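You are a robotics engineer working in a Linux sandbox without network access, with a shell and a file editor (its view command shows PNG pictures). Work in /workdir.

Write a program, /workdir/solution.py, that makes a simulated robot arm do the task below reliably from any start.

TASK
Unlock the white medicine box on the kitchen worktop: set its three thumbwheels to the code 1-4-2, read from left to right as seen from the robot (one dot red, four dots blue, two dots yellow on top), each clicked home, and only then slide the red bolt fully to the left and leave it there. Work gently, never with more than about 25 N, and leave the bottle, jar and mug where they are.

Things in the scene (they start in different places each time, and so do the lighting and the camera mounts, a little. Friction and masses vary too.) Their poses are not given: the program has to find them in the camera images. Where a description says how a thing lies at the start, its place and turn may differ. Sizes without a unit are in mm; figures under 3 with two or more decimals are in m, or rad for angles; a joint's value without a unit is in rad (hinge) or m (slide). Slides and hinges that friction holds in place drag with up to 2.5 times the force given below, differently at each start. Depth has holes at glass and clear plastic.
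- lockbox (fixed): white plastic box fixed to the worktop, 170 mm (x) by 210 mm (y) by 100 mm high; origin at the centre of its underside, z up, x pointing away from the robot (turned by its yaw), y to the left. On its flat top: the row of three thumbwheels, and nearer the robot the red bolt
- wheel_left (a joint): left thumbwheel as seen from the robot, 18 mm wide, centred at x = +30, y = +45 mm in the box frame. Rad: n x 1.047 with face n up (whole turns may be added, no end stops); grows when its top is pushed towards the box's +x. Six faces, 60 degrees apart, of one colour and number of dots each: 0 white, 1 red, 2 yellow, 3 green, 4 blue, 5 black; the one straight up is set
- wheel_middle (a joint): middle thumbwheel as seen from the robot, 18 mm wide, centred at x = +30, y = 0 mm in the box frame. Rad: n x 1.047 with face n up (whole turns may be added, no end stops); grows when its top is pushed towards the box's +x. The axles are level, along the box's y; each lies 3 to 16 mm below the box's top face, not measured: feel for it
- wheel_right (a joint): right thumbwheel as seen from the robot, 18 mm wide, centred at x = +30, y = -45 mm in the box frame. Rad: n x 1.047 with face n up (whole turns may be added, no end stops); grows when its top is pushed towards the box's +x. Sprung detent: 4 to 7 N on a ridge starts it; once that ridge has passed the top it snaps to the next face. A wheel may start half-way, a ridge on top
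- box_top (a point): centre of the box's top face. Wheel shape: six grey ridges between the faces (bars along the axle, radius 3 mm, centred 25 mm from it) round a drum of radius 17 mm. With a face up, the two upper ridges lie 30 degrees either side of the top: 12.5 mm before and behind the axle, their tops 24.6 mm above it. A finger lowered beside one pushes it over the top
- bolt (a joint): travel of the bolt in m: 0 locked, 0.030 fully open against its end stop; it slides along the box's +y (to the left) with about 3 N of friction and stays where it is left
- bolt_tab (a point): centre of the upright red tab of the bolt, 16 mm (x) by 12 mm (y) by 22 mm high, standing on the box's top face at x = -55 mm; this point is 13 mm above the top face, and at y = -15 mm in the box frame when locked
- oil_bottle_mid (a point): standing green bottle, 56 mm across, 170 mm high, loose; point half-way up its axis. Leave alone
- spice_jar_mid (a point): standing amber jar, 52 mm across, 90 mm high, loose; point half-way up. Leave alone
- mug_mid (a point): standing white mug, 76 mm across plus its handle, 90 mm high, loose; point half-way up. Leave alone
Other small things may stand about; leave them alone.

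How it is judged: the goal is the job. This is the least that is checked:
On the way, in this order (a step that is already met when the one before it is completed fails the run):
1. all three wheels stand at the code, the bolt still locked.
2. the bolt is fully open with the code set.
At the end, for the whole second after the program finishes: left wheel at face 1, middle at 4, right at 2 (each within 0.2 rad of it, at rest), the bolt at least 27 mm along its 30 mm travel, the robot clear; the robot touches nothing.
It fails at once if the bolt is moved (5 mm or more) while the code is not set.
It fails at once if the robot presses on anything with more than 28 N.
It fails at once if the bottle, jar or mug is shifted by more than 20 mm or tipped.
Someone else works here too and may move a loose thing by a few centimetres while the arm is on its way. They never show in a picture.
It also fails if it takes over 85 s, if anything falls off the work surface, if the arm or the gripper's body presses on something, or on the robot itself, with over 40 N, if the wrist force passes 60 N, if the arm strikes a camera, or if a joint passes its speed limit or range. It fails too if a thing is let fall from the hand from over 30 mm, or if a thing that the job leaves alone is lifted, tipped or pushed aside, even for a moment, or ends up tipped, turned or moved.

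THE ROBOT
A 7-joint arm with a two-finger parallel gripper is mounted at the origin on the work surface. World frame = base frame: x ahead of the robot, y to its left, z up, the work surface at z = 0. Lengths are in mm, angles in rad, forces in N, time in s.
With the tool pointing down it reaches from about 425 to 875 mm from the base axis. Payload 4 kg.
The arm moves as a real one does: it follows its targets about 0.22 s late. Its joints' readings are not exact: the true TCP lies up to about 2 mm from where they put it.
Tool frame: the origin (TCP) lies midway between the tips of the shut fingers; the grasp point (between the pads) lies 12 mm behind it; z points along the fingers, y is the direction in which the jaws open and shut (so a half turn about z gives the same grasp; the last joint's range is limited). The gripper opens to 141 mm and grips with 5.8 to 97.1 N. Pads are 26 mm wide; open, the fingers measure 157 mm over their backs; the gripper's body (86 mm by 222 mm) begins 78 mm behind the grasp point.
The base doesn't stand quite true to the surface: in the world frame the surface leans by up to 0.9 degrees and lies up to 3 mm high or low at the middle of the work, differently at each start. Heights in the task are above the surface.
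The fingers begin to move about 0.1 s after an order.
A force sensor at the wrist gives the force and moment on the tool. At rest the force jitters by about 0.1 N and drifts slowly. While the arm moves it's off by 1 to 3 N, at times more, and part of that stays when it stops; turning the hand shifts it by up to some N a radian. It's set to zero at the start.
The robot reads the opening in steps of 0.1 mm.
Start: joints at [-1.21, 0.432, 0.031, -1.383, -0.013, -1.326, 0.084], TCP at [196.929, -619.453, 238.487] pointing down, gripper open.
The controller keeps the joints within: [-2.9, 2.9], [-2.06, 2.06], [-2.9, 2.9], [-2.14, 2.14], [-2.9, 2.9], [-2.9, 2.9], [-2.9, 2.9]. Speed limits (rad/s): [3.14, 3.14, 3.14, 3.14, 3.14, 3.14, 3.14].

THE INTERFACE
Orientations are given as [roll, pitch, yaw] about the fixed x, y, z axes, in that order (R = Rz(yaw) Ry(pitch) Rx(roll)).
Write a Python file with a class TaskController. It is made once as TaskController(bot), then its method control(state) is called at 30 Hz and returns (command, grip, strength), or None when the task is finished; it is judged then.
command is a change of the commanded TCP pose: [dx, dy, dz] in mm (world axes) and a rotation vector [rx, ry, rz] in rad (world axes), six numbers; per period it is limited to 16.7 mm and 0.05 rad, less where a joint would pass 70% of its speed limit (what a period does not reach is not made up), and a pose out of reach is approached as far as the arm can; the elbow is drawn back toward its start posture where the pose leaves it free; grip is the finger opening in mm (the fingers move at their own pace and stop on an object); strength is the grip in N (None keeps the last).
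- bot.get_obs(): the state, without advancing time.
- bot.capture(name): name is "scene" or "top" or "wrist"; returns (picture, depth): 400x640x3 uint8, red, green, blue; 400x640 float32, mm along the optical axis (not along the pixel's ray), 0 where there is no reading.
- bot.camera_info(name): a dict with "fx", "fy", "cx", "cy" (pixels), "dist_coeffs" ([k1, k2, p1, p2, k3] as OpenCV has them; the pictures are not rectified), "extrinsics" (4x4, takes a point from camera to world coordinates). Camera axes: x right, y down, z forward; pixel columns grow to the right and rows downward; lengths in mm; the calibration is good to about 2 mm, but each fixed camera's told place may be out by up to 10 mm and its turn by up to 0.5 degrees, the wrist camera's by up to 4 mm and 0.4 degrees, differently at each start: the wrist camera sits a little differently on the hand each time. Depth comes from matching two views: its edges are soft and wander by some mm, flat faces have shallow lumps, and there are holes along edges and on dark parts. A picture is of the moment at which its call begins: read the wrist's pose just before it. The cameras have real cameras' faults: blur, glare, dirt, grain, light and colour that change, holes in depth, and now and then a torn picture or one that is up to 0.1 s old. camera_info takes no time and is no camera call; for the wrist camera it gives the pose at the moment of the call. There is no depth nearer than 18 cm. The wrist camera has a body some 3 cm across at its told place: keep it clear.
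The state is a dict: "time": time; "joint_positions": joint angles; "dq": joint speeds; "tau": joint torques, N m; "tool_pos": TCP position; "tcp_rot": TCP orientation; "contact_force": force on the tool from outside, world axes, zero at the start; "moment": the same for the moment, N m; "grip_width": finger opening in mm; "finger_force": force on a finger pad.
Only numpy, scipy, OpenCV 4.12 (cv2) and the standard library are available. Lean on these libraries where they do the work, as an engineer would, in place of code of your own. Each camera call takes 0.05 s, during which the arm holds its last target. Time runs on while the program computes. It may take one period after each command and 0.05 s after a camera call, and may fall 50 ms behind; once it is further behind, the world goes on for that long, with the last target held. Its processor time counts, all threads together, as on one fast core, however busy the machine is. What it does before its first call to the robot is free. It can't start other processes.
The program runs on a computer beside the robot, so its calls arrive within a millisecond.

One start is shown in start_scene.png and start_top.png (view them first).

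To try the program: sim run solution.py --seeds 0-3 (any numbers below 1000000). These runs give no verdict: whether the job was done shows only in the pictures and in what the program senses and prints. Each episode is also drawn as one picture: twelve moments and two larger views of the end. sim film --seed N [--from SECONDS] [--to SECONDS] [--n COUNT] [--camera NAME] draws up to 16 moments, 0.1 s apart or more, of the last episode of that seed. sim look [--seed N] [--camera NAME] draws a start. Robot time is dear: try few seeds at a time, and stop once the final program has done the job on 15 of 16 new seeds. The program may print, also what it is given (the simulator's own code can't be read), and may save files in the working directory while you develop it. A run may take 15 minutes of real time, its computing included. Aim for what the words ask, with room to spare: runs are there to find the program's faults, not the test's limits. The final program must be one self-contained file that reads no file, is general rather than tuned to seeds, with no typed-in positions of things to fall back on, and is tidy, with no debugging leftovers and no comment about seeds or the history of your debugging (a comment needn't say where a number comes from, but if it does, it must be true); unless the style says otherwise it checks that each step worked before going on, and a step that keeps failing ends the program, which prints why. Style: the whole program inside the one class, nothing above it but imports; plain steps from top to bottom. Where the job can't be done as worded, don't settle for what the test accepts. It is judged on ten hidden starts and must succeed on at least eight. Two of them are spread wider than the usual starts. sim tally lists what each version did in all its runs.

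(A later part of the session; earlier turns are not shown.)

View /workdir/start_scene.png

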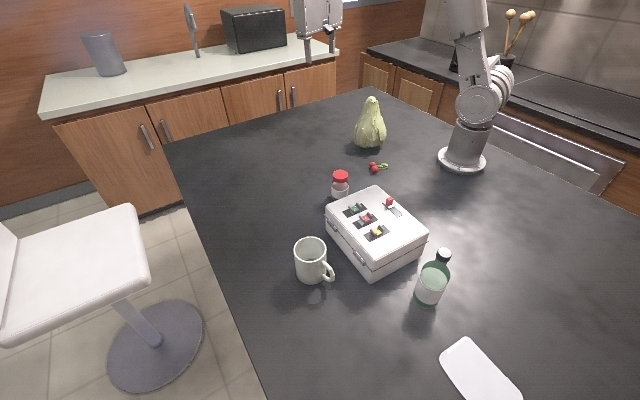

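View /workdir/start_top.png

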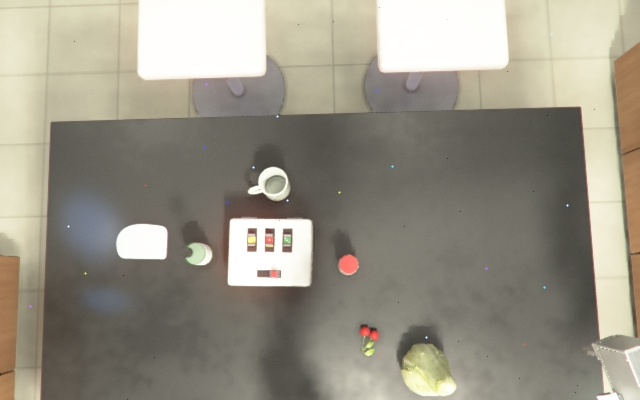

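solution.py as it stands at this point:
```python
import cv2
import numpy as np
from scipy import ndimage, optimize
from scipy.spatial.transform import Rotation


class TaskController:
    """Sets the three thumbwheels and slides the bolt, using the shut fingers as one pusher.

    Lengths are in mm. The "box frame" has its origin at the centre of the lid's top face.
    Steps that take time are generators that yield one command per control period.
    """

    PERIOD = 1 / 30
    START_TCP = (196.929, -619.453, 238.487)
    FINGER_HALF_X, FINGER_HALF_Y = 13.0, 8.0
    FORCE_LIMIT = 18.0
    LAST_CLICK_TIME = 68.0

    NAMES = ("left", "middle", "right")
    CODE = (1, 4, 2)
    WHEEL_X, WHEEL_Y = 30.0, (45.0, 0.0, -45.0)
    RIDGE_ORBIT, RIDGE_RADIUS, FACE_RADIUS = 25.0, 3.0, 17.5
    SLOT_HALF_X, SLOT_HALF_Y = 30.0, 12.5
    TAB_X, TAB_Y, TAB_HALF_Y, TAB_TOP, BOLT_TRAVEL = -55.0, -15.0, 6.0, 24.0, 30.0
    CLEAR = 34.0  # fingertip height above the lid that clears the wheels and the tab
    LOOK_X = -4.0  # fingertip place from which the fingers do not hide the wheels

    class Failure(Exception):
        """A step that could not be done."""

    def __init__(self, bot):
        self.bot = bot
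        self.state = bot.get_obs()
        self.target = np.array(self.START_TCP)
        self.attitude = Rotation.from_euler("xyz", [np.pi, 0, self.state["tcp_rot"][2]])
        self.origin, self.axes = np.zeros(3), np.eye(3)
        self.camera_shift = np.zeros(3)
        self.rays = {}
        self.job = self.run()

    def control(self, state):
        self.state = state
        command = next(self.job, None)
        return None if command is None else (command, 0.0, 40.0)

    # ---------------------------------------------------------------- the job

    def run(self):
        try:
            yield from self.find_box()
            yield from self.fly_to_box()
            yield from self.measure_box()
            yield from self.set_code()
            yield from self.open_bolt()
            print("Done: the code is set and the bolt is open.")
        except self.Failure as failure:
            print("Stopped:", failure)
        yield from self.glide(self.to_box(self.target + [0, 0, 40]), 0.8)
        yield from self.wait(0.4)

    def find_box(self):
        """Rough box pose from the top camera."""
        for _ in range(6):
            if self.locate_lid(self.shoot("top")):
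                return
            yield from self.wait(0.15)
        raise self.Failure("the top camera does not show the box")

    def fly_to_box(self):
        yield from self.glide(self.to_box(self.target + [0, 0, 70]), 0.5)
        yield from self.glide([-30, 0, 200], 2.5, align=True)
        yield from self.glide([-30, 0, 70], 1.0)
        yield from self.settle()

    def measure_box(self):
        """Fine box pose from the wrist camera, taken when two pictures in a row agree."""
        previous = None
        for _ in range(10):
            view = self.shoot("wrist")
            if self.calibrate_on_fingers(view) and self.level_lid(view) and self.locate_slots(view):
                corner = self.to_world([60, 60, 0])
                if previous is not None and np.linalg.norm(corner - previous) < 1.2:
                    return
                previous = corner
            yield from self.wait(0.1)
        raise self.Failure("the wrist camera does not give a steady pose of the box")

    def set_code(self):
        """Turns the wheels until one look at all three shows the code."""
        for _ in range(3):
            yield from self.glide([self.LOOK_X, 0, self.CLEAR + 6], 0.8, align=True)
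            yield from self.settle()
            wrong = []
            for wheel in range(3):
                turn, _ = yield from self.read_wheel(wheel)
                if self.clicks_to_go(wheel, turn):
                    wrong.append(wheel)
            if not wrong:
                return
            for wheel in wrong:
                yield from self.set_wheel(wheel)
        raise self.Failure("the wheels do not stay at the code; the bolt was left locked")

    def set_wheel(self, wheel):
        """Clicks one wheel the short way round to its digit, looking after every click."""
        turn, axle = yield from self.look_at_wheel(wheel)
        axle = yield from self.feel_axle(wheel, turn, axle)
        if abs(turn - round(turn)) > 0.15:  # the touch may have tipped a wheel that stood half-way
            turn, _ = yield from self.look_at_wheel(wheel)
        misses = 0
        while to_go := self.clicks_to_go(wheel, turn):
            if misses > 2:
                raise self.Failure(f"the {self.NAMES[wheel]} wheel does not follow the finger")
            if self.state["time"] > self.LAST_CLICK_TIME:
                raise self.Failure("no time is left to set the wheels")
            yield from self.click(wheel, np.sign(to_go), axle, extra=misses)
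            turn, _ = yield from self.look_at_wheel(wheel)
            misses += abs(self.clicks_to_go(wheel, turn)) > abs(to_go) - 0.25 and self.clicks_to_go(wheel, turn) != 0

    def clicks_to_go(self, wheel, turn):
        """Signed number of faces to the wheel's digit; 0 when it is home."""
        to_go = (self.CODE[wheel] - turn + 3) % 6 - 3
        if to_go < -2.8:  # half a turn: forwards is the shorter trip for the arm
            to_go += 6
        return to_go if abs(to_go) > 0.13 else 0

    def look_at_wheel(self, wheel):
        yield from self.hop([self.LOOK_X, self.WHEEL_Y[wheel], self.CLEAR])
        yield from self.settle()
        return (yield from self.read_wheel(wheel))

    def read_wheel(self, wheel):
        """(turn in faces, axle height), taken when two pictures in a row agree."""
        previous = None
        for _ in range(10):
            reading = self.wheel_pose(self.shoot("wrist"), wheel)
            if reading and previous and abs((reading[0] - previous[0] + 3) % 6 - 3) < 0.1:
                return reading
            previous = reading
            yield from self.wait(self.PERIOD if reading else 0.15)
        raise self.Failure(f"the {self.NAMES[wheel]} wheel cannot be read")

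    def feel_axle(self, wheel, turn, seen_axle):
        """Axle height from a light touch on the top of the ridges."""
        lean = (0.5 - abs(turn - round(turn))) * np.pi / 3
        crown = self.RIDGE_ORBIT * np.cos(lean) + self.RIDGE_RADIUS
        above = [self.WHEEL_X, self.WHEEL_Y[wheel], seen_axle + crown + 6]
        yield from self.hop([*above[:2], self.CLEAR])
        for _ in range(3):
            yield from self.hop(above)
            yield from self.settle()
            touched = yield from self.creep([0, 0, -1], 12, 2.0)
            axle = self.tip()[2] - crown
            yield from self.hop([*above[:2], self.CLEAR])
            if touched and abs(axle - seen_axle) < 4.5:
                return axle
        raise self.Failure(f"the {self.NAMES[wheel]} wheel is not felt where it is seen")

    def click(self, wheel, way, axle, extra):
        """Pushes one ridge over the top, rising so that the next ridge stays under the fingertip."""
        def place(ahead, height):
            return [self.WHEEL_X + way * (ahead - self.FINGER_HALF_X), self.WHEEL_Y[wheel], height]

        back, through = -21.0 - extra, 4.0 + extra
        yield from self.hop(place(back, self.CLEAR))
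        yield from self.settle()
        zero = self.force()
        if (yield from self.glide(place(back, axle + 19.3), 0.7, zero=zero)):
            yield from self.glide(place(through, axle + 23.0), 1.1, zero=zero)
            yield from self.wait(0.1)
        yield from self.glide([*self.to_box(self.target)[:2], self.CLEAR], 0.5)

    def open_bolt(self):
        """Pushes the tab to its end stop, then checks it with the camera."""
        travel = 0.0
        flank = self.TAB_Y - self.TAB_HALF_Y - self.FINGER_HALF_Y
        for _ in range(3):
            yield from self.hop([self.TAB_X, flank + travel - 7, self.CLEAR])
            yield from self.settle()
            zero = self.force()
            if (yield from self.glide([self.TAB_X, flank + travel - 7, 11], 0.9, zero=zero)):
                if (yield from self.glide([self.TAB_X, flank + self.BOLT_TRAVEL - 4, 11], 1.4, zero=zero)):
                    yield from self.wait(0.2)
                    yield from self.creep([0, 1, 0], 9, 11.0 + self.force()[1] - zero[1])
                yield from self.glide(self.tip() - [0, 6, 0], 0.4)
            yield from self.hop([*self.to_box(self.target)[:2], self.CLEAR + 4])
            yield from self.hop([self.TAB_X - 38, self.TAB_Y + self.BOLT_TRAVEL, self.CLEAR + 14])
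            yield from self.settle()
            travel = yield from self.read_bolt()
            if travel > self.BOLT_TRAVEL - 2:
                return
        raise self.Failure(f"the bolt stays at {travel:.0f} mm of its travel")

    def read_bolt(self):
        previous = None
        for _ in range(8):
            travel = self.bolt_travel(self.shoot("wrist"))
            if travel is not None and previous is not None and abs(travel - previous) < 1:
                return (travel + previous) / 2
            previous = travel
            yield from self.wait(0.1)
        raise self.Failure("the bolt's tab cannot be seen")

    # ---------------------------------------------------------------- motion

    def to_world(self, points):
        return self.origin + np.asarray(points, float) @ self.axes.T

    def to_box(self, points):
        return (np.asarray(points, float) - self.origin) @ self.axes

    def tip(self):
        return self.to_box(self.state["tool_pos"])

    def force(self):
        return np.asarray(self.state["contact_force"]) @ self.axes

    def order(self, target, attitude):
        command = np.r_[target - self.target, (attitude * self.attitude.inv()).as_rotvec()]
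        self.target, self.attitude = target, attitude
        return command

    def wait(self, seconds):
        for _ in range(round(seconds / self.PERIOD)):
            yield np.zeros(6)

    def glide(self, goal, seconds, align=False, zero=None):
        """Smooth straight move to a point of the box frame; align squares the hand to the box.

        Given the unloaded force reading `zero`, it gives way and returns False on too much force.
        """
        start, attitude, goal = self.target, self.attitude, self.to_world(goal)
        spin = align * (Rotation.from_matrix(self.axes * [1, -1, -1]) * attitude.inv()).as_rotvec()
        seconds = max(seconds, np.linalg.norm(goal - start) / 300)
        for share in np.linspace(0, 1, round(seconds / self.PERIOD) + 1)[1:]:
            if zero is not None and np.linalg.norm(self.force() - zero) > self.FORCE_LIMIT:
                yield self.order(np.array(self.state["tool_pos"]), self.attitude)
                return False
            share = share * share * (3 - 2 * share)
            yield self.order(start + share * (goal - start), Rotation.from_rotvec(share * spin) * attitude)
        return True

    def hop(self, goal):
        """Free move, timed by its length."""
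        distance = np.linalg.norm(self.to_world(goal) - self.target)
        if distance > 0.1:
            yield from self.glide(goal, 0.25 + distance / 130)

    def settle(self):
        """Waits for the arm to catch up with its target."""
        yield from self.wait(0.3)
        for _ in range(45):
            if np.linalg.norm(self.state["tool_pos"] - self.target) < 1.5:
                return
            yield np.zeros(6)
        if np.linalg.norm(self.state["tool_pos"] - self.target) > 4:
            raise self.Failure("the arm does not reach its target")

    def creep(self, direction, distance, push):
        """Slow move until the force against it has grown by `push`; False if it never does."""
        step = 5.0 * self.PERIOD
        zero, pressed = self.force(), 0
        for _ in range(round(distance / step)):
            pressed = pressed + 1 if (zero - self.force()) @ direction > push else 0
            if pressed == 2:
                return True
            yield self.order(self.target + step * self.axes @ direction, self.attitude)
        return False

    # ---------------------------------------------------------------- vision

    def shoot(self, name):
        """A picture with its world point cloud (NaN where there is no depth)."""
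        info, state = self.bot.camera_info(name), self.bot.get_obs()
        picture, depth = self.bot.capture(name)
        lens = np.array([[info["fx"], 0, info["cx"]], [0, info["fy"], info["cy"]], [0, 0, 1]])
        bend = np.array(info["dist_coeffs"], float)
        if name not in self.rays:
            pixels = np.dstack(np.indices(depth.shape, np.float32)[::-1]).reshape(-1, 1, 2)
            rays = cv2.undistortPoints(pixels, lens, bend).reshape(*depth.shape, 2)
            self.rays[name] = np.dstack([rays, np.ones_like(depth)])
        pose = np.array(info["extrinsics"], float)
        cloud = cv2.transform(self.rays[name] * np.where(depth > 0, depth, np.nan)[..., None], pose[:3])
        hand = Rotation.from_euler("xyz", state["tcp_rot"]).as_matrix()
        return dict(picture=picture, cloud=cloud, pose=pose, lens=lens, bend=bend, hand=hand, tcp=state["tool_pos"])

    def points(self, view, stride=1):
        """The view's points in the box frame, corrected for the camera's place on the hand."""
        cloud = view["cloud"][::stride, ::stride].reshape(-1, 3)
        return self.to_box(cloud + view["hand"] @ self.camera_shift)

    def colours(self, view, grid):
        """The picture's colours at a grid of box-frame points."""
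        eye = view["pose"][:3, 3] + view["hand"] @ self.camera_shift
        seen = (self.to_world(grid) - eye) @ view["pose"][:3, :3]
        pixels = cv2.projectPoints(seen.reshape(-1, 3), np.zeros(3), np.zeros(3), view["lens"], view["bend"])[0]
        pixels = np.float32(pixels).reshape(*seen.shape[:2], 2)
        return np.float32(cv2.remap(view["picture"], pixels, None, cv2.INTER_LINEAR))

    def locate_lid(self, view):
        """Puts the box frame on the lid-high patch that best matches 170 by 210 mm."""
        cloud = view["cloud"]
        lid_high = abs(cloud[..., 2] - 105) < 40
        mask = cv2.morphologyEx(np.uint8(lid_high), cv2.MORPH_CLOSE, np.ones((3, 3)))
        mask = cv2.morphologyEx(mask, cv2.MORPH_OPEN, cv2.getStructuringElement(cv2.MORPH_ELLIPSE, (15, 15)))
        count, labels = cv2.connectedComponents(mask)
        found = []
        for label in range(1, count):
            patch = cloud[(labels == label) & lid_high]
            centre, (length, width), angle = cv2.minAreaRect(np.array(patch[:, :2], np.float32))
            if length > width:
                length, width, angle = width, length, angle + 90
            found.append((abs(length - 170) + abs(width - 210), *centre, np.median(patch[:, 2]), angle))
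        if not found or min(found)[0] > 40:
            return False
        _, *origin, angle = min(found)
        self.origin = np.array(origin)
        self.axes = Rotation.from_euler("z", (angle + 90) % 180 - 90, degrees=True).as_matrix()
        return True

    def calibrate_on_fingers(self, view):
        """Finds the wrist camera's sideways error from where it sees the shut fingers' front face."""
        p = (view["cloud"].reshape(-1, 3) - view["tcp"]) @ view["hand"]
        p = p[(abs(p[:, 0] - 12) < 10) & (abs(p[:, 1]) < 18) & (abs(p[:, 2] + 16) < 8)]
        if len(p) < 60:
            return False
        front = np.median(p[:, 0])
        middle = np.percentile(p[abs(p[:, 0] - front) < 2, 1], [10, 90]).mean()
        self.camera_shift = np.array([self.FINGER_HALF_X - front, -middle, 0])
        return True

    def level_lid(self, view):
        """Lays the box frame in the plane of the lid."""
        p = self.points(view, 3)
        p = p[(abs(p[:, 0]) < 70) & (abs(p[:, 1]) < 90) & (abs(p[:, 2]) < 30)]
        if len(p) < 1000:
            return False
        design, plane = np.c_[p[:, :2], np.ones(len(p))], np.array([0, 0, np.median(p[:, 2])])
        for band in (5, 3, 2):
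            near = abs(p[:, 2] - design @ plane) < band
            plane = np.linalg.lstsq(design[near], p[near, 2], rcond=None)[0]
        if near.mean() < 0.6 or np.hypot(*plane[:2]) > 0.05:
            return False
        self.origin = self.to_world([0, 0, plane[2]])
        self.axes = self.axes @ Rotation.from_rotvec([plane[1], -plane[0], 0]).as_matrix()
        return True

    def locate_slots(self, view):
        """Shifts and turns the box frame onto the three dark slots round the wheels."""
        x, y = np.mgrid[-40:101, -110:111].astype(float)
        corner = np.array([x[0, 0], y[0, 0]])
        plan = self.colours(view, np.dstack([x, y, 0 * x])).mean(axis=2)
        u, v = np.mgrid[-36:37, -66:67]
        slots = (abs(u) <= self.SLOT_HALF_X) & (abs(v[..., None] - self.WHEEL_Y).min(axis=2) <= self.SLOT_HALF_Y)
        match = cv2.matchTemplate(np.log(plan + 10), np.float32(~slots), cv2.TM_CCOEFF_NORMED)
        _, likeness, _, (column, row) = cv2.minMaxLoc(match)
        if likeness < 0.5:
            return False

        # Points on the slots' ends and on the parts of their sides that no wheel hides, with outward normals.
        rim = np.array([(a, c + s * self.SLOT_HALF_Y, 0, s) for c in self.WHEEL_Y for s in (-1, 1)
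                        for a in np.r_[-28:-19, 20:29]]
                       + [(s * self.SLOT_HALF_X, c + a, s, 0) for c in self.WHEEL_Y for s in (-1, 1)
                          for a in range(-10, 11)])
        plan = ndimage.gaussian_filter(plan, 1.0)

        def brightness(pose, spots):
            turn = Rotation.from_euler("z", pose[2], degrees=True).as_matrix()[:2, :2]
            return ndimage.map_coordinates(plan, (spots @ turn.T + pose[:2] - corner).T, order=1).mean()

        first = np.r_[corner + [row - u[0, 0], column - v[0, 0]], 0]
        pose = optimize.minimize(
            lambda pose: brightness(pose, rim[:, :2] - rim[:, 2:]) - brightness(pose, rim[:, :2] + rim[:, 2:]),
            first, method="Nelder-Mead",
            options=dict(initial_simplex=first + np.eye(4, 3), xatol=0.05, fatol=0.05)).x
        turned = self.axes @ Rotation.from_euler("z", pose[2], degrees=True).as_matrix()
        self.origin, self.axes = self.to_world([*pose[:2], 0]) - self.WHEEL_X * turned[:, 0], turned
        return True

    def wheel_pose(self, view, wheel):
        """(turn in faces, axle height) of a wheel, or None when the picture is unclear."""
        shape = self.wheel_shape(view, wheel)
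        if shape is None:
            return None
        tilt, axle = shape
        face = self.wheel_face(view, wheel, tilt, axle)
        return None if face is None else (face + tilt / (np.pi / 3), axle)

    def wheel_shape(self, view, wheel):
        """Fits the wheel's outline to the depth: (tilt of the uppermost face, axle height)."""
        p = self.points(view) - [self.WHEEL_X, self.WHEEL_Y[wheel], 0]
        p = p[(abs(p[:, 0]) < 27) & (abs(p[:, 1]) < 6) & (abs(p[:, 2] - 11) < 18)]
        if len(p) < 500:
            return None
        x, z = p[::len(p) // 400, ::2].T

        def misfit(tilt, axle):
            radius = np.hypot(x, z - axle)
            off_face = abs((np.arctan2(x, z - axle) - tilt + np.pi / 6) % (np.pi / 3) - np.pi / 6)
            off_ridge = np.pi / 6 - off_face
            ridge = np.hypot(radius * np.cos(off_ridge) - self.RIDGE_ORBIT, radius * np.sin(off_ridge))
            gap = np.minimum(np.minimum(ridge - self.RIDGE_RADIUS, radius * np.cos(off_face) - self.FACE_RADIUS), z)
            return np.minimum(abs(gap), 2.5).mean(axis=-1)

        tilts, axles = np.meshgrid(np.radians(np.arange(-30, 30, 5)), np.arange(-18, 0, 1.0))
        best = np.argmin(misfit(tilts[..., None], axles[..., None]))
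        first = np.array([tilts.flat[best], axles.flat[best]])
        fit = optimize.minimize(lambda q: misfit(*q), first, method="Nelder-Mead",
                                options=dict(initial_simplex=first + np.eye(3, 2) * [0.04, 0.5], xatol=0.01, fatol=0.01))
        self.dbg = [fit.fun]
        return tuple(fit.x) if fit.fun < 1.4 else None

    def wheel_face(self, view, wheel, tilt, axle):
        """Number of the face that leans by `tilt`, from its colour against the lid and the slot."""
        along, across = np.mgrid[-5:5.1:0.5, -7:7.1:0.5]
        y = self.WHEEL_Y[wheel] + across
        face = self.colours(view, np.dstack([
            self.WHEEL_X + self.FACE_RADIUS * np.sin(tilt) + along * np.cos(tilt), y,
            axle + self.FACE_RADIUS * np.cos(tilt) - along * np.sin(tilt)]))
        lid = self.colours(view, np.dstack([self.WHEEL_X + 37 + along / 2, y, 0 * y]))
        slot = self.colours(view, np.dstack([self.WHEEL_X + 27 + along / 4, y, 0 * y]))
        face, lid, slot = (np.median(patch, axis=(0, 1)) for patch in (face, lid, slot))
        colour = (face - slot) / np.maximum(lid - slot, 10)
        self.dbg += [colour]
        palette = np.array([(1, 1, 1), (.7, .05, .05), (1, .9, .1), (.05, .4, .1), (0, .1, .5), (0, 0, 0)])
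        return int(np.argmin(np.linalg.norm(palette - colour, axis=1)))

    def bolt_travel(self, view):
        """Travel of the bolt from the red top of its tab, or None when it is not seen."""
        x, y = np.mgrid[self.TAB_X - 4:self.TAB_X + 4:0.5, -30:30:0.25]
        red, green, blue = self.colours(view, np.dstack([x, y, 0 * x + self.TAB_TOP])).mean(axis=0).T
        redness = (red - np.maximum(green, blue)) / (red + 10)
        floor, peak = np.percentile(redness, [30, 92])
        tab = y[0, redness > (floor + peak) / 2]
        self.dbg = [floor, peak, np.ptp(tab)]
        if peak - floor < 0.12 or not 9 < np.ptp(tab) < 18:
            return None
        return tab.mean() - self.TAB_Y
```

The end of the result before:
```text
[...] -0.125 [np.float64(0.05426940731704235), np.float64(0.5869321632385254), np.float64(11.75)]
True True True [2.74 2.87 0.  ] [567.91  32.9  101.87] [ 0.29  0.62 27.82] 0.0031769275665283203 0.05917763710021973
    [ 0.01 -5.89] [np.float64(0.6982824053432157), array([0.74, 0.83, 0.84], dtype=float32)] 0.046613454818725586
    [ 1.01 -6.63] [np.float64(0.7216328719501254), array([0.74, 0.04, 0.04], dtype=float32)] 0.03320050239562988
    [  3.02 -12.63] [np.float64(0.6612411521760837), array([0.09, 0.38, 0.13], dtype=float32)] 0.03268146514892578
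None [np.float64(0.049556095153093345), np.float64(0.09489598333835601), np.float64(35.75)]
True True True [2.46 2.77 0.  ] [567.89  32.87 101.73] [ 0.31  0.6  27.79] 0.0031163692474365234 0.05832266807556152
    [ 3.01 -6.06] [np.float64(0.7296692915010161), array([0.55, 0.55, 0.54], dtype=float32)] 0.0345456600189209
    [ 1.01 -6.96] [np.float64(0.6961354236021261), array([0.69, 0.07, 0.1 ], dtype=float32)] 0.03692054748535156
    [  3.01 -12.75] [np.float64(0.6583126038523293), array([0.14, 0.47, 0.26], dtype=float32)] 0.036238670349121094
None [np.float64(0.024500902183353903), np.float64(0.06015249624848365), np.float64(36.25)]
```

```bash
cd /workdir; python3 - <<'E'
s=open('solution.py').read()
a=s.index("        face, lid, slot = (np.median"); b=s.index("    def bolt_travel")
s=s[:a]+'''        lid, slot = (np.median(patch, axis=(0, 1)) for patch in (lid, slot))
        face = (face - slot) / np.maximum(lid - slot, 10)
        colour = np.median(face, axis=(0, 1))
        self.dbg += [colour]
        if np.ptp(colour) < 0.17:
            return 0 if np.percentile(face.mean(axis=2), 20) > 0.35 else 5
        palette = np.array([(.7, .05, .05), (1, .9, .1), (.05, .4, .1), (0, .1, .5)])
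        return 1 + int(np.argmax(np.corrcoef(colour, palette)[0, 1:]))

'''+s[b:]
open('solution.py','w').write(s)
E
(cat solution.py devtail.py; echo VERBOSE=1) > dev.py; sim run dev.py --seeds 0-1
```

```text
seed 0: ran (55.67 s, 0.05 s of it while the program computed)
  peaks (forces smoothed over 0.04 s; joint_speed as a share of its limit): {'wrist_N': 9.15, 'joint_speed': 0.19}
  printed:
    5.9 read 0 [ 5.  -8.6] [np.float64(0.6666423035481132), array([0.2 , 0.19, 0.18], dtype=float32)]
    6.0 read 1 [ 2.  -5.9] [np.float64(0.6733234987844321), array([1.  , 1.  , 0.33], dtype=float32)]
    6.2 read 2 [ 4.45 -6.8 ] [np.float64(0.6666354840063515), array([0.07, 0.18, 0.52], dtype=float32)]
    7.2 read 0 [ 5.   -8.77] [np.float64(0.6844315988462586), array([0.07, 0.07, 0.04], dtype=float32)]
    feel w0 seen -8.8 felt-seen -0.9 F 5.3
      click w0 +1 extra 0 contact a=-15.8 h=19.4 hmin 18.3 Fx 7.9 Fz 9.2 |F| 12.2
    14.6 read 0 [-0.   -8.89] [np.float64(0.7323162714141312), array([1.  , 1.  , 0.97], dtype=float32)]
      click w0 +1 extra 0 contact a=-15.4 h=19.5 hmin 18.4 Fx 7.3 Fz 8.9 |F| 11.5
    18.1 read 0 [ 1.   -8.74] [np.float64(0.6699817296053819), array([0.96, 0.03, 0.02], dtype=float32)]
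    19.2 read 1 [ 2.   -5.94] [np.float64(0.6729881051503354), array([1.  , 1.  , 0.32], dtype=float32)]
    feel w1 seen -5.9 felt-seen -0.7 F 4.4
      click w1 +1 extra 0 contact a=-15.6 h=19.4 hmin 18.4 Fx 4.7 Fz 3.3 |F| 5.7
    26.6 read 1 [ 3.   -5.77] [np.float64(0.7248108177557621), array([0.21, 0.68, 0.27], dtype=float32)]
      click w1 +1 extra 0 contact a=-15.6 h=19.3 hmin 18.4 Fx 5.5 Fz 3.2 |F| 5.7
    30.2 read 1 [ 4.   -6.03] [np.float64(0.6951532446231453), array([0.16, 0.37, 0.85], dtype=float32)]
    31.2 read 2 [ 4.45 -6.7 ] [np.float64(0.7178447527327941), array([0.19, 0.31, 0.66], dtype=float32)]
    feel w2 seen -6.7 felt-seen -0.8 F 6.4
    35.4 read 2 [ 4.   -6.64] [np.float64(0.7737143116246407), array([0.09, 0.36, 0.9 ], dtype=float32)]
      click w2 -1 extra 0 contact a=-14.4 h=18.2 hmin 17.4 Fx 2.6 Fz 3.2 |F| 3.9
    39.9 read 2 [ 3.01 -6.69] [np.float64(0.7678225491892077), array([0.19, 0.8 , 0.26], dtype=float32)]
      click w2 -1 extra 0 contact a=-14.4 h=18.2 hmin 17.5 Fx 3.1 Fz 2.4 |F| 3.5
    44.3 read 2 [ 2.   -6.83] [np.float64(0.7806768760163891), array([1.  , 1.  , 0.29], dtype=float32)]
    45.5 read 0 [ 0.99 -8.55] [np.float64(0.6932753911971613), array([1.  , 0.18, 0.19], dtype=float32)]
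    45.7 read 1 [ 4.01 -5.91] [np.float64(0.7261901777982968), array([0.16, 0.35, 0.83], dtype=float32)]
    45.8 read 2 [ 1.99 -6.99] [np.float64(0.6985693003071135), array([0.99, 0.92, 0.23], dtype=float32)]
    bolt 29.5 [np.float64(-0.007934628054499626), np.float64(0.39451887130737306), np.float64(12.0)]
    bolt 29.5 [np.float64(-0.007678531669080257), np.float64(0.39639457941055295), np.float64(11.5)]
     w0=5.00 w1=2.00 w2=4.45 w0=5.00 w0=-0.00 w0=1.00 w1=2.00 w1=3.00 w1=4.00 w2=4.45 w2=4.00 w2=3.01 w2=2.00 w0=0.99 w1=4.01 w2=1.99
    bolt 29.5 maxy -0.2 F 6.5
    Done: the code is set and the bolt is open.
    d/r_1799216694686.pkl origin [525.91 -30.15 104.95] yaw [  0.81   0.14 -26.31] shift [ 3.39 -1.02  0.  ] shots 37
seed 1: ran (50.08 s, 0.1 s of it while the program computed)
  peaks (forces smoothed over 0.04 s; joint_speed as a share of its limit): {'wrist_N': 12.92, 'joint_speed': 0.21}
  printed:
    5.8 read 0 [ 0.01 -5.5 ] [np.float64(0.6961994307783314), array([0.8 , 0.89, 0.91], dtype=float32)]
    6.0 read 1 [ 1.01 -6.43] [np.float64(0.7704073542042867), array([0.8 , 0.06, 0.09], dtype=float32)]
    6.1 read 2 [  3.   -12.34] [np.float64(0.7743883210878879), array([0.04, 0.29, 0.04], dtype=float32)]
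    7.1 read 0 [-0.   -5.45] [np.float64(0.7799301976883707), array([1.03, 1.04, 1.04], dtype=float32)]
    feel w0 seen -5.4 felt-seen -0.1 F 4.6
      click w0 +1 extra 0 contact a=-15.2 h=19.5 hmin 18.3 Fx 6.7 Fz 6.5 |F| 9.7
    14.3 read 0 [ 1.01 -5.37] [np.float64(0.7699089655618022), array([0.89, 0.05, 0.07], dtype=float32)]
    15.3 read 1 [ 1.   -6.44] [np.float64(0.7456263112966586), array([0.87, 0.09, 0.13], dtype=float32)]
    feel w1 seen -6.4 felt-seen -0.1 F 6.3
      click w1 +1 extra 0 contact a=-14.9 h=19.8 hmin 18.4 Fx 5.4 Fz 4.3 |F| 6.9
    22.6 read 1 [ 2.   -6.34] [np.float64(0.7514408742430957), array([1.01, 0.92, 0.29], dtype=float32)]
      click w1 +1 extra 0 contact a=-15.0 h=19.8 hmin 18.4 Fx 6.2 Fz 3.4 |F| 6.9
    26.2 read 1 [ 3.   -6.33] [np.float64(0.7940201005378503), array([0.09, 0.52, 0.24], dtype=float32)]
      click w1 +1 extra 0 contact a=-15.0 h=19.8 hmin 18.4 Fx 5.5 Fz 4.1 |F| 7.2
    30.1 read 1 [ 4.   -6.34] [np.float64(0.7656944347985245), array([0.03, 0.24, 0.8 ], dtype=float32)]
    31.2 read 2 [  3.01 -12.2 ] [np.float64(0.8383192526494515), array([0.08, 0.52, 0.21], dtype=float32)]
    feel w2 seen -12.2 felt-seen -0.1 F 4.8
      click w2 -1 extra 0 contact a=-15.0 h=17.5 hmin 16.9 Fx 2.9 Fz 1.5 |F| 4.1
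    38.7 read 2 [  2.01 -12.26] [np.float64(0.8016727649700678), array([1.01, 0.93, 0.27], dtype=float32)]
    40.2 read 0 [ 1.   -5.39] [np.float64(0.7245191853160566), array([0.66, 0.09, 0.11], dtype=float32)]
    40.3 read 1 [ 3.99 -6.38] [np.float64(0.7561109699831579), array([-0.01,  0.23,  0.78], dtype=float32)]
    40.4 read 2 [  2.01 -12.3 ] [np.float64(0.7546993408315726), array([0.76, 0.64, 0.1 ], dtype=float32)]
    bolt 29.25 [np.float64(0.010629943851381543), np.float64(0.5947310972213745), np.float64(12.0)]
    bolt 29.25 [np.float64(0.009026936162263157), np.float64(0.5994277930259705), np.float64(12.0)]
     w0=0.01 w1=1.01 w2=3.00 w0=-0.00 w0=1.01 w1=1.00 w1=2.00 w1=3.00 w1=4.00 w2=3.01 w2=2.01 w0=1.00 w1=3.99 w2=2.01
    bolt 29.2 maxy -0.5 F 13.6
    Done: the code is set and the bolt is open.
    d/r_1799216685088.pkl origin [567.69  33.35 101.6 ] yaw [ 0.31  0.66 27.86] shift [2.5  2.84 0.  ] shots 33
seed 0 drawn, picture: /workdir/pics/film_11_0.png
seed 1 drawn, picture: /workdir/pics/film_11_1.png
2 run
```

View /workdir/pics/film_11_0.png

```bash
cd /workdir; cat > v5.py <<'E'
import pickle,sys,numpy as np
np.set_printoptions(precision=1,suppress=True,linewidth=200)
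r=pickle.load(open(sys.argv[1],'rb')); L=r['log']
cl=[e for e in r['ev'] if e[0]=='click']
for k in map(int,sys.argv[2:]):
    if k<0:
        B=[l for l in L if l[1]=='bolt']
        for l in B[::4]: print('%.2f'%l[0],l[2],l[3],l[4]-B[0][4])
        continue
    _,a,b,w,way,ax=cl[k]; print('click',w,way,ax)
    T=lambda p:np.array([way*(p[0]-30)+13,p[1],p[2]-ax])
    for l in L[a:b+15:3]: print('%.2f'%l[0],T(l[2]),T(l[3]),l[4]-L[a+8][4])
E
python3 v5.py d/r_1799216694686.pkl 0 4 -1;python3 v5.py d/r_1799216685088.pkl -1
```

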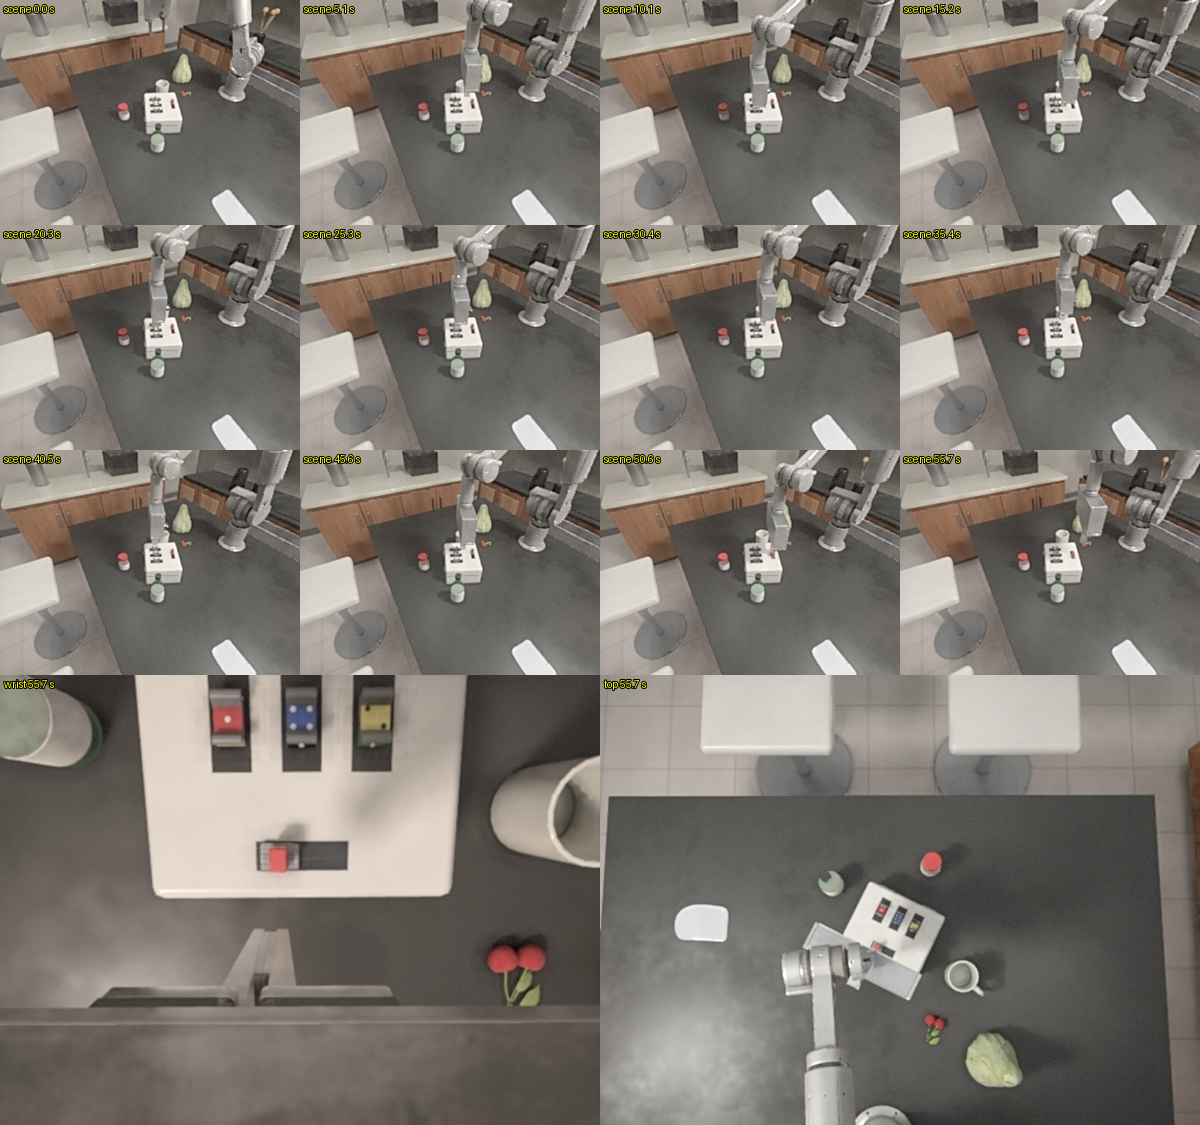

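```text
click 0 1.0 -9.645409904735395
10.57 [12.6 45.  43.6] [ 8.9 42.7 29. ] [-1.1 -0.4 -0.6]
10.67 [ 7.  45.  43.6] [11.2 43.8 35.5] [0.9 0.3 1.2]
10.77 [-2.3 45.  43.6] [12.  44.9 39.8] [-0.6 -0.4 -0.3]
10.87 [-12.2  45.   43.6] [ 9.7 45.7 43.4] [1.7 0.6 0.4]
10.97 [-19.3  45.   43.6] [ 1.7 44.6 44.2] [ 0.4  0.9 -0.7]
11.07 [-21.   45.   43.6] [-7.2 44.6 44.2] [ 0.4  0.6 -0.9]
11.17 [-21.   45.   43.6] [-16.3  45.6  44.1] [-2.6  1.3 -0.9]
11.27 [-21.   45.   43.6] [-19.5  45.7  44. ] [-0.6  0.2 -0.1]
11.37 [-21.   45.   43.5] [-20.5  45.3  43.9] [-0.4  0.2 -0.5]
11.47 [-21.   45.   41.3] [-20.8  45.2  43.7] [-0.3  0.4 -0.7]
11.57 [-21.   45.   37.3] [-20.9  45.   43.4] [-0.3  0.7 -0.4]
11.67 [-21.   45.   32.3] [-20.7  45.1  42.6] [-0.1  0.3 -0. ]
11.77 [-21.   45.   27.2] [-20.4  45.2  40.5] [0.1 0.1 0.3]
11.87 [-21.   45.   22.8] [-20.6  45.2  35.8] [-0.7  0.  -0.4]
11.97 [-21.   45.   19.9] [-20.8  45.   30.5] [ 0.2  0.5 -0.9]
12.07 [-20.9  45.   19.3] [-21.   45.   25.7] [ 0.1  0.6 -0.7]
12.17 [-20.   45.   19.4] [-21.1  45.   22.3] [-0.1  0.5 -1.1]
12.27 [-18.1  45.   19.7] [-20.8  45.   20.6] [-0.7  0.7 -0.5]
12.37 [-15.5  45.   20.1] [-20.6  44.7  19.6] [-0.4  0.9 -0.3]
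12.47 [-12.4  45.   20.6] [-20.6  44.4  18.4] [-0.9  0.9 -0.8]
12.57 [-9.1 45.  21.1] [-17.7  45.2  18.8] [-0.7  1.7 -0.3]
12.67 [-5.7 45.  21.6] [-15.4  45.3  19.5] [-3.8  0.4  1.1]
12.77 [-2.5 45.  22. ] [-13.3  45.4  20.4] [-7.8  0.3  8.4]
12.87 [ 0.3 45.  22.5] [-8.6 45.6 21.1] [-2.9  0.   2.4]
12.97 [ 2.5 45.  22.8] [-4.3 45.6 21.6] [-0.5  0.6  1.5]
13.07 [ 3.7 45.  23. ] [-1.  45.6 22. ] [-0.   1.4 -0.3]
13.17 [ 4. 45. 23.] [ 1.3 45.3 22.4] [-0.2  0.5 -0. ]
13.27 [ 4.  45.  23.3] [ 2.9 45.2 22.8] [-0.9  0.7  1.4]
13.37 [ 4.  45.  26.6] [ 3.7 45.2 23.3] [-0.8  0.6  1.9]
13.47 [ 4.  45.  32.3] [ 4.4 45.3 23.8] [-0.8  0.3  0.9]
13.57 [ 4.  45.  38.3] [ 5.2 45.2 25. ] [ 0.   0.8 -0.4]
13.67 [ 4.  45.  42.6] [ 3.7 44.7 27.9] [-0.3  0.8 -0.8]
13.77 [ 3.6 45.  43.6] [ 3.9 44.8 33.6] [-0.3  0.4  0.5]
13.87 [-1.6 45.  43.6] [ 4.2 44.9 38.6] [-0.7  0.5  0.3]
13.97 [-9.9 45.  43.6] [ 3.7 44.5 41.6] [-1.   0.1  0.1]
14.07 [-17.6  45.   43.6] [ 1.7 44.7 44.4] [1.2 1.8 0.5]
14.17 [-21.   45.   43.6] [-5.4 43.3 44.6] [-0.3  0.8  0.5]
click 2 -1.0 -7.540041473727751
35.38 [ 46.6 -45.   41.5] [ 47.3 -43.9  41.6] [1.1 0.2 0.3]
35.53 [ 41.5 -45.   41.5] [ 47.3 -44.1  41.5] [ 1.1 -0.1  0.3]
35.63 [ 31.9 -45.   41.5] [ 47.1 -44.7  41.5] [ 1.1  0.6 -0.2]
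35.73 [ 19.6 -45.   41.5] [ 42.9 -45.3  42.1] [-0.1  0.6  0.3]
35.83 [  6.4 -45.   41.5] [ 34.3 -46.1  42.5] [-0.1  1.5  0. ]
35.93 [ -5.9 -45.   41.5] [ 23.3 -46.6  42.4] [0.2 0.2 0.9]
36.03 [-15.5 -45.   41.5] [ 11.3 -46.2  42.1] [0.8 0.6 1.1]
36.13 [-20.6 -45.   41.5] [ -0.7 -45.7  41.8] [ 0.1 -0.5  0.5]
36.23 [-21.  -45.   41.5] [-11.6 -45.1  41.7] [ 1.5 -0.1 -0.8]
36.33 [-21.  -45.   41.5] [-16.9 -45.3  41.5] [ 1.3 -0.2  0.4]
36.43 [-21.  -45.   41.5] [-19.4 -45.5  41.5] [ 0.9 -0.   0. ]
36.53 [-21. -45.  41.] [-20.3 -45.2  41.5] [1.5 0.3 0.2]
36.63 [-21.  -45.   38.4] [-20.5 -44.4  41.4] [0.6 0.7 0.3]
36.73 [-21.  -45.   34.3] [-20.5 -44.5  40.9] [0.6 0.3 0.2]
36.83 [-21.  -45.   29.6] [-20.9 -44.5  39.6] [0.9 0.1 0.8]
36.93 [-21.  -45.   25.1] [-22.6 -43.9  36.9] [0.9 1.3 0.3]
37.03 [-21.  -45.   21.4] [-22.5 -44.1  32.3] [ 1.8 -0.3 -0. ]
37.13 [-21.  -45.   19.4] [-21.8 -44.5  27.6] [ 1.1 -0.3  0.2]
37.23 [-20.7 -45.   19.3] [-21.4 -44.8  23.8] [ 1.2 -0.   0.3]
37.33 [-19.5 -45.   19.5] [-21.1 -44.9  21.3] [1.3 0.4 0.3]
37.43 [-17.3 -45.   19.8] [-20.7 -44.9  20.2] [1.4 0.2 0.4]
37.53 [-14.5 -45.   20.3] [-19.6 -45.4  19.2] [ 1.3 -0.1  0.1]
37.63 [-11.3 -45.   20.7] [-17.5 -45.9  17.6] [ 1.1 -0.2 -0.5]
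37.73 [ -7.9 -45.   21.2] [-15.  -45.7  17.9] [1.5 0.1 0.7]
37.83 [ -4.6 -45.   21.7] [-13.3 -45.7  19. ] [ 3.1  1.  -1.1]
37.93 [ -1.5 -45.   22.2] [-10.4 -45.5  20.5] [ 3.1 -0.4  1.2]
38.03 [  1.1 -45.   22.6] [ -7.2 -45.7  21.6] [2.4 0.9 1.9]
38.13 [  3.  -45.   22.9] [ -3.5 -45.6  22.2] [ 1.9 -0.3  1.7]
38.23 [  3.9 -45.   23. ] [  0.1 -45.5  22.2] [ 1.7 -0.5  1. ]
38.33 [  4. -45.  23.] [  2.7 -44.7  22.3] [1.3 0.4 0.5]
38.43 [  4.  -45.   23.9] [  4.6 -44.   23. ] [ 1.6 -1.5  3.7]
38.53 [  4.  -45.   27.8] [  4.9 -44.   23.3] [ 1.1 -0.   2.4]
38.63 [  4.  -45.   33.2] [  5.2 -43.8  24. ] [-0.3 -0.1  0.4]
38.73 [  4.  -45.   38.3] [  6.2 -43.9  25.8] [ 1.1  0.7 -0.2]
38.83 [  4.  -45.   41.3] [  6.8 -44.4  29.7] [0.2 0.6 0.4]
38.93 [  5.6 -45.   41.5] [  5.7 -44.3  34.8] [1.2 0.8 0.4]
39.03 [ 13.  -45.   41.5] [  4.8 -44.4  38.3] [1.4 0.2 0.1]
39.13 [ 23.6 -45.   41.5] [  4.3 -44.2  41. ] [0.6 0.3 0.1]
39.23 [ 34.7 -45.   41.5] [  9.  -45.4  42.6] [ 0.4  0.9 -0.1]
39.33 [ 43.5 -45.   41.5] [ 18.7 -47.1  42.4] [0.2 1.  0.8]
45.82 [-4.3 -0.2 40. ] [-4.   0.6 39.9] [0. 0. 0.]
46.00 [-10.7  -4.7  39.2] [-3.9  0.2 40. ] [ 0.2  0.  -0.2]
46.13 [-22.6 -13.1  37.8] [-5.5 -1.4 39.3] [ 0.5  0.6 -0.1]
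46.27 [-36.4 -22.9  36.2] [-13.8  -7.3  38. ] [ 1.4  0.3 -0.1]
46.40 [-48.3 -31.3  34.8] [-25.6 -15.6  37.1] [ 0.1  1.3 -0.7]
46.53 [-54.7 -35.8  34. ] [-38.2 -24.4  36.1] [ 0.2  0.5 -0.2]
46.67 [-55. -36.  34.] [-49.4 -31.9  35. ] [-1.7  0.  -0.3]
46.80 [-55. -36.  34.] [-53.2 -34.7  34.5] [-0.2  0.1  0.4]
46.93 [-55.  -36.   33.6] [-54.5 -35.5  34.2] [0.1 0.6 0.1]
47.07 [-55.  -36.   31.1] [-54.9 -35.8  33.9] [0.  0.2 0. ]
47.20 [-55.  -36.   26.9] [-54.8 -35.9  33.3] [ 0.1  0.4 -0.2]
47.33 [-55.  -36.   21.9] [-54.5 -35.7  31.6] [0.6 0.5 0.6]
47.47 [-55. -36.  17.] [-54.7 -35.8  26.9] [ 0.  -0.1 -0.2]
47.60 [-55.  -36.   13.1] [-54.9 -35.9  21.6] [ 0.4 -0.1 -0.2]
47.73 [-55.  -36.   11.1] [-55.  -36.   16.8] [-0.2  0.3 -0.2]
47.87 [-55.  -35.5  11. ] [-55.1 -36.   13.3] [ 0.7  0.7 -0.4]
48.00 [-55.  -33.6  11. ] [-55.  -35.9  11.8] [ 0.3  0.4 -0. ]
48.13 [-55.  -30.4  11. ] [-55.2 -34.9  11.2] [ 0.2 -0.1 -0. ]
48.27 [-55.  -26.4  11. ] [-55.9 -33.5  10.4] [ 0.  -0.1  0.3]
48.40 [-55.  -21.9  11. ] [-56.6 -31.3   9.8] [ 0.2  0.6 -0.3]
48.53 [-55.  -17.1  11. ] [-55.3 -30.5   9.9] [-1.4 -1.5  0.2]
48.67 [-55.  -12.6  11. ] [-54.6 -29.3  10.2] [-1.4 -5.3 -0.7]
48.80 [-55.   -8.6  11. ] [-54.5 -23.4  10.2] [-1.5 -5.  -2.1]
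48.93 [-55.   -5.4  11. ] [-54.5 -19.   10.2] [-0.7 -5.3 -2. ]
49.07 [-55.   -3.5  11. ] [-54.5 -15.1  10.2] [-0.4 -5.5 -1.3]
49.20 [-55.  -3.  11.] [-54.5 -12.2  10.1] [-1.9 -4.6 -1.6]
49.33 [-55.  -3.  11.] [-54.5 -10.5  10.1] [-1.1 -4.4 -1.4]
49.47 [-55.   -2.5  11. ] [-54.5  -9.6  10.2] [-0.8 -5.  -1.9]
49.60 [-55.   -1.8  11. ] [-54.5  -8.9  10.1] [-1.  -4.5 -1.7]
49.73 [-55.   -1.2  11. ] [-54.5  -8.   10.1] [-0.6 -5.  -1.6]
49.87 [-55.   -0.5  11. ] [-54.5  -7.2  10.1] [-0.5 -5.  -2. ]
50.00 [-55.    0.2  11. ] [-54.5  -6.3  10.1] [-0.3 -5.  -1.9]
50.13 [-55.    0.8  11. ] [-54.5  -5.5  10.1] [-0.5 -4.8 -2.5]
50.27 [-55.    1.5  11. ] [-54.5  -4.8  10.1] [-0.5 -4.8 -2.6]
50.40 [-55.    2.2  11. ] [-54.5  -4.1  10.1] [-0.4 -4.7 -2.6]
50.53 [-55.    2.8  11. ] [-54.5  -3.5  10.1] [-1.  -4.9 -2.9]
50.67 [-55.    3.5  11. ] [-54.5  -2.9  10.1] [-1.  -4.5 -2.5]
50.80 [-55.    4.2  11. ] [-54.5  -2.2  10.1] [-0.9 -5.  -2.5]
50.93 [-55.    4.8  11. ] [-54.5  -1.6  10.1] [-1.  -5.  -2.6]
51.07 [-55.    5.5  11. ] [-54.5  -0.9  10.1] [-0.9 -5.1 -2.5]
51.20 [-55.    5.8  11. ] [-54.5  -0.3  10.1] [-0.6 -5.7 -2.5]
51.33 [-54.8   1.4  10.7] [-54.5  -0.2  10.1] [-0.8 -5.9 -2. ]
51.47 [-54.6  -4.3  10.2] [-54.5  -0.3  10.1] [-0.6 -4.  -2.5]
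51.60 [-54.5  -6.3  10.5] [-54.5  -0.3  10. ] [-0.8 -1.6 -0.4]
51.73 [-54.5  -6.3  18.2] [-54.4  -0.3  10. ] [-0.9 -1.7 -0.5]
51.87 [-54.5  -6.3  29.9] [-52.8  -0.7  12.9] [ 2.4  1.  -2.1]
52.00 [-54.5  -6.3  37.6] [-57.5  -3.9  20.2] [ 0.2 -0.5 -0.2]
52.13 [-57.3  -4.7  38.7] [-56.3  -3.4  30.1] [ 0.1 -0.1  0.9]
52.27 [-67.4   0.9  41.4] [-55.5  -3.9  35.6] [ 0.3 -0.  -0.4]
52.40 [-80.1   7.9  44.6] [-57.2  -3.7  40.3] [1.1 0.2 0.3]
52.53 [-90.1  13.4  47.3] [-67.3  -0.4  43.4] [ 1.3 -1.8  0.4]
52.67 [-93.  15.  48.] [-81.9  11.   45.7] [-1.4  4.4 -0.6]
52.80 [-93.  15.  48.] [-89.9  13.9  47.3] [-0.2  0.9 -0.3]
52.93 [-93.  15.  48.] [-92.5  14.8  47.8] [ 0.3 -0.1  0.2]
40.43 [-4.3 -0.2 40. ] [-4.  -0.2 40. ] [0. 0. 0.]
40.62 [-10.7  -4.7  39.2] [-4.3 -0.4 40. ] [ 0.1  0.  -0. ]
40.75 [-22.6 -13.1  37.8] [-7.2 -1.4 39.7] [ 0.7  0.4 -0.3]
40.88 [-36.4 -22.9  36.2] [-14.8  -6.9  38.8] [0.2 1.3 0.5]
41.02 [-48.3 -31.3  34.8] [-26.2 -15.5  37.5] [0.6 0.5 0.3]
41.15 [-54.7 -35.8  34. ] [-38.6 -24.6  36.1] [ 0.6 -0.4  0.2]
41.28 [-55. -36.  34.] [-49.2 -33.1  34.9] [ 0.9 -0.1  0.5]
41.42 [-55. -36.  34.] [-55.6 -37.5  34.5] [-1.2 -1.2  0.8]
41.55 [-55.  -36.   33.6] [-55.  -34.7  34.1] [-0.4 -0.3  0.6]
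41.68 [-55.  -36.   31.1] [-53.6 -33.5  33.9] [ 0.   0.9 -0.1]
41.82 [-55.  -36.   26.9] [-53.9 -34.9  33.3] [-0.4 -0.5  0.6]
41.95 [-55.  -36.   21.9] [-54.1 -35.5  31.9] [-0.3 -0.2  1. ]
42.08 [-55. -36.  17.] [-54.4 -35.9  27.4] [-0.9 -0.4  0.4]
42.22 [-55.  -36.   13.1] [-54.7 -35.9  21.8] [-0.6 -0.1  0.5]
42.35 [-55.  -36.   11.1] [-54.9 -36.   16.9] [ 0.3 -0.3  0.3]
42.48 [-55.  -35.5  11. ] [-55.1 -36.1  13.4] [ 0.  -0.6 -0.1]
42.62 [-55.  -33.6  11. ] [-55.1 -36.   11.8] [-0.  0. -0.]
42.75 [-55.  -30.4  11. ] [-55.5 -35.7  11.1] [-0.1 -0.2  0.1]
42.88 [-55.  -26.4  11. ] [-55.9 -34.4  10. ] [-0.2 -0.3 -0.2]
43.02 [-55.  -21.9  11. ] [-56.5 -32.    8.9] [-0.7 -0.5 -0.1]
43.15 [-55.  -17.1  11. ] [-56.8 -29.5   9.5] [-0.8 -4.9 -2.9]
43.28 [-55.  -12.6  11. ] [-56.7 -24.2  10.3] [-0.6 -3.9 -3.2]
43.42 [-55.   -8.6  11. ] [-56.6 -18.9  10.8] [-1.1 -4.3 -3. ]
43.55 [-55.   -5.4  11. ] [-56.5 -14.4  11.1] [-1.3 -3.3 -3.1]
43.68 [-55.   -3.5  11. ] [-56.5 -10.5  11.2] [-1.6 -4.9 -2.4]
43.82 [-55.  -3.  11.] [-56.4  -6.5  11.2] [-1.2 -4.4 -1.6]
43.95 [-55.  -3.  11.] [-56.5  -3.9  11.1] [-1.7 -4.  -1.4]
44.08 [-55.   -2.5  11. ] [-56.5  -3.2  11.1] [-3.3 -4.  -0.2]
44.22 [-55.   -1.8  11. ] [-56.   -2.9  11.1] [-3.5 -4.   0.3]
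44.35 [-55.   -1.2  11. ] [-55.4  -2.2  11.1] [-3.5 -3.7  0.2]
44.48 [-55.   -0.5  11. ] [-55.   -1.4  11.1] [-3.5 -3.8  0.5]
44.62 [-55.    0.2  11. ] [-54.8  -0.8  11.1] [-3.7 -5.   0.3]
44.75 [-55.    0.8  11. ] [-54.8  -0.7  11.1] [-3.9 -6.7 -0.4]
44.88 [-55.    1.5  11. ] [-54.8  -0.6  11.1] [-3.9 -8.1 -0.8]
45.02 [-55.    2.2  11. ] [-54.8  -0.6  11.1] [-3.7 -9.3 -1.3]
45.15 [-55.    2.8  11. ] [-54.8  -0.6  11.1] [ -4.2 -10.1  -1.3]
45.28 [-55.    3.5  11. ] [-54.8  -0.5  11.1] [ -4.3 -10.6  -1.4]
45.42 [-55.    4.2  11. ] [-54.8  -0.5  11.1] [ -4.6 -11.7  -1.5]
45.55 [-55.    2.6  11. ] [-54.8  -0.6  11.1] [ -4.9 -12.4  -1.8]
45.68 [-54.9  -2.5  11.1] [-54.8  -0.5  11.1] [ -4.7 -11.7  -1.8]
45.82 [-54.8  -6.3  11.1] [-54.8  -0.7  11.1] [-2.8 -7.4 -1.1]
45.95 [-54.8  -6.5  14.3] [-54.6  -0.7  11.5] [-1.4 -3.1 -2. ]
46.08 [-54.8  -6.5  24.6] [-53.5  -0.6  12.6] [-1.2 -2.3 -2.3]
46.22 [-54.8  -6.5  34.8] [-51.5  -0.8  16.2] [-0.   0.  -0.5]
46.35 [-55.1  -6.3  38.1] [-51.5  -2.3  25.1] [ 0.7 -0.4 -0.2]
46.48 [-62.   -2.5  39.9] [-52.5  -3.6  33. ] [0.2 0.6 1.4]
46.62 [-73.9   4.2  43. ] [-54.8  -4.1  38.2] [ 1.  -1.  -0.3]
46.75 [-85.8  10.9  46.1] [-64.1  -1.7  41.7] [-0.7 -1.9  0. ]
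46.88 [-92.7  14.8  47.9] [-76.6   3.2  44.4] [-0.3 -0.2  0.1]
47.02 [-93.  15.  48.] [-87.1  10.7  46.8] [-0.6  0.4  0.4]
47.15 [-93.  15.  48.] [-90.9  16.   47.7] [-0.2  0.2 -0.3]
47.28 [-93.  15.  48.] [-92.3  16.3  48. ] [-0.1 -0.   0.1]
```

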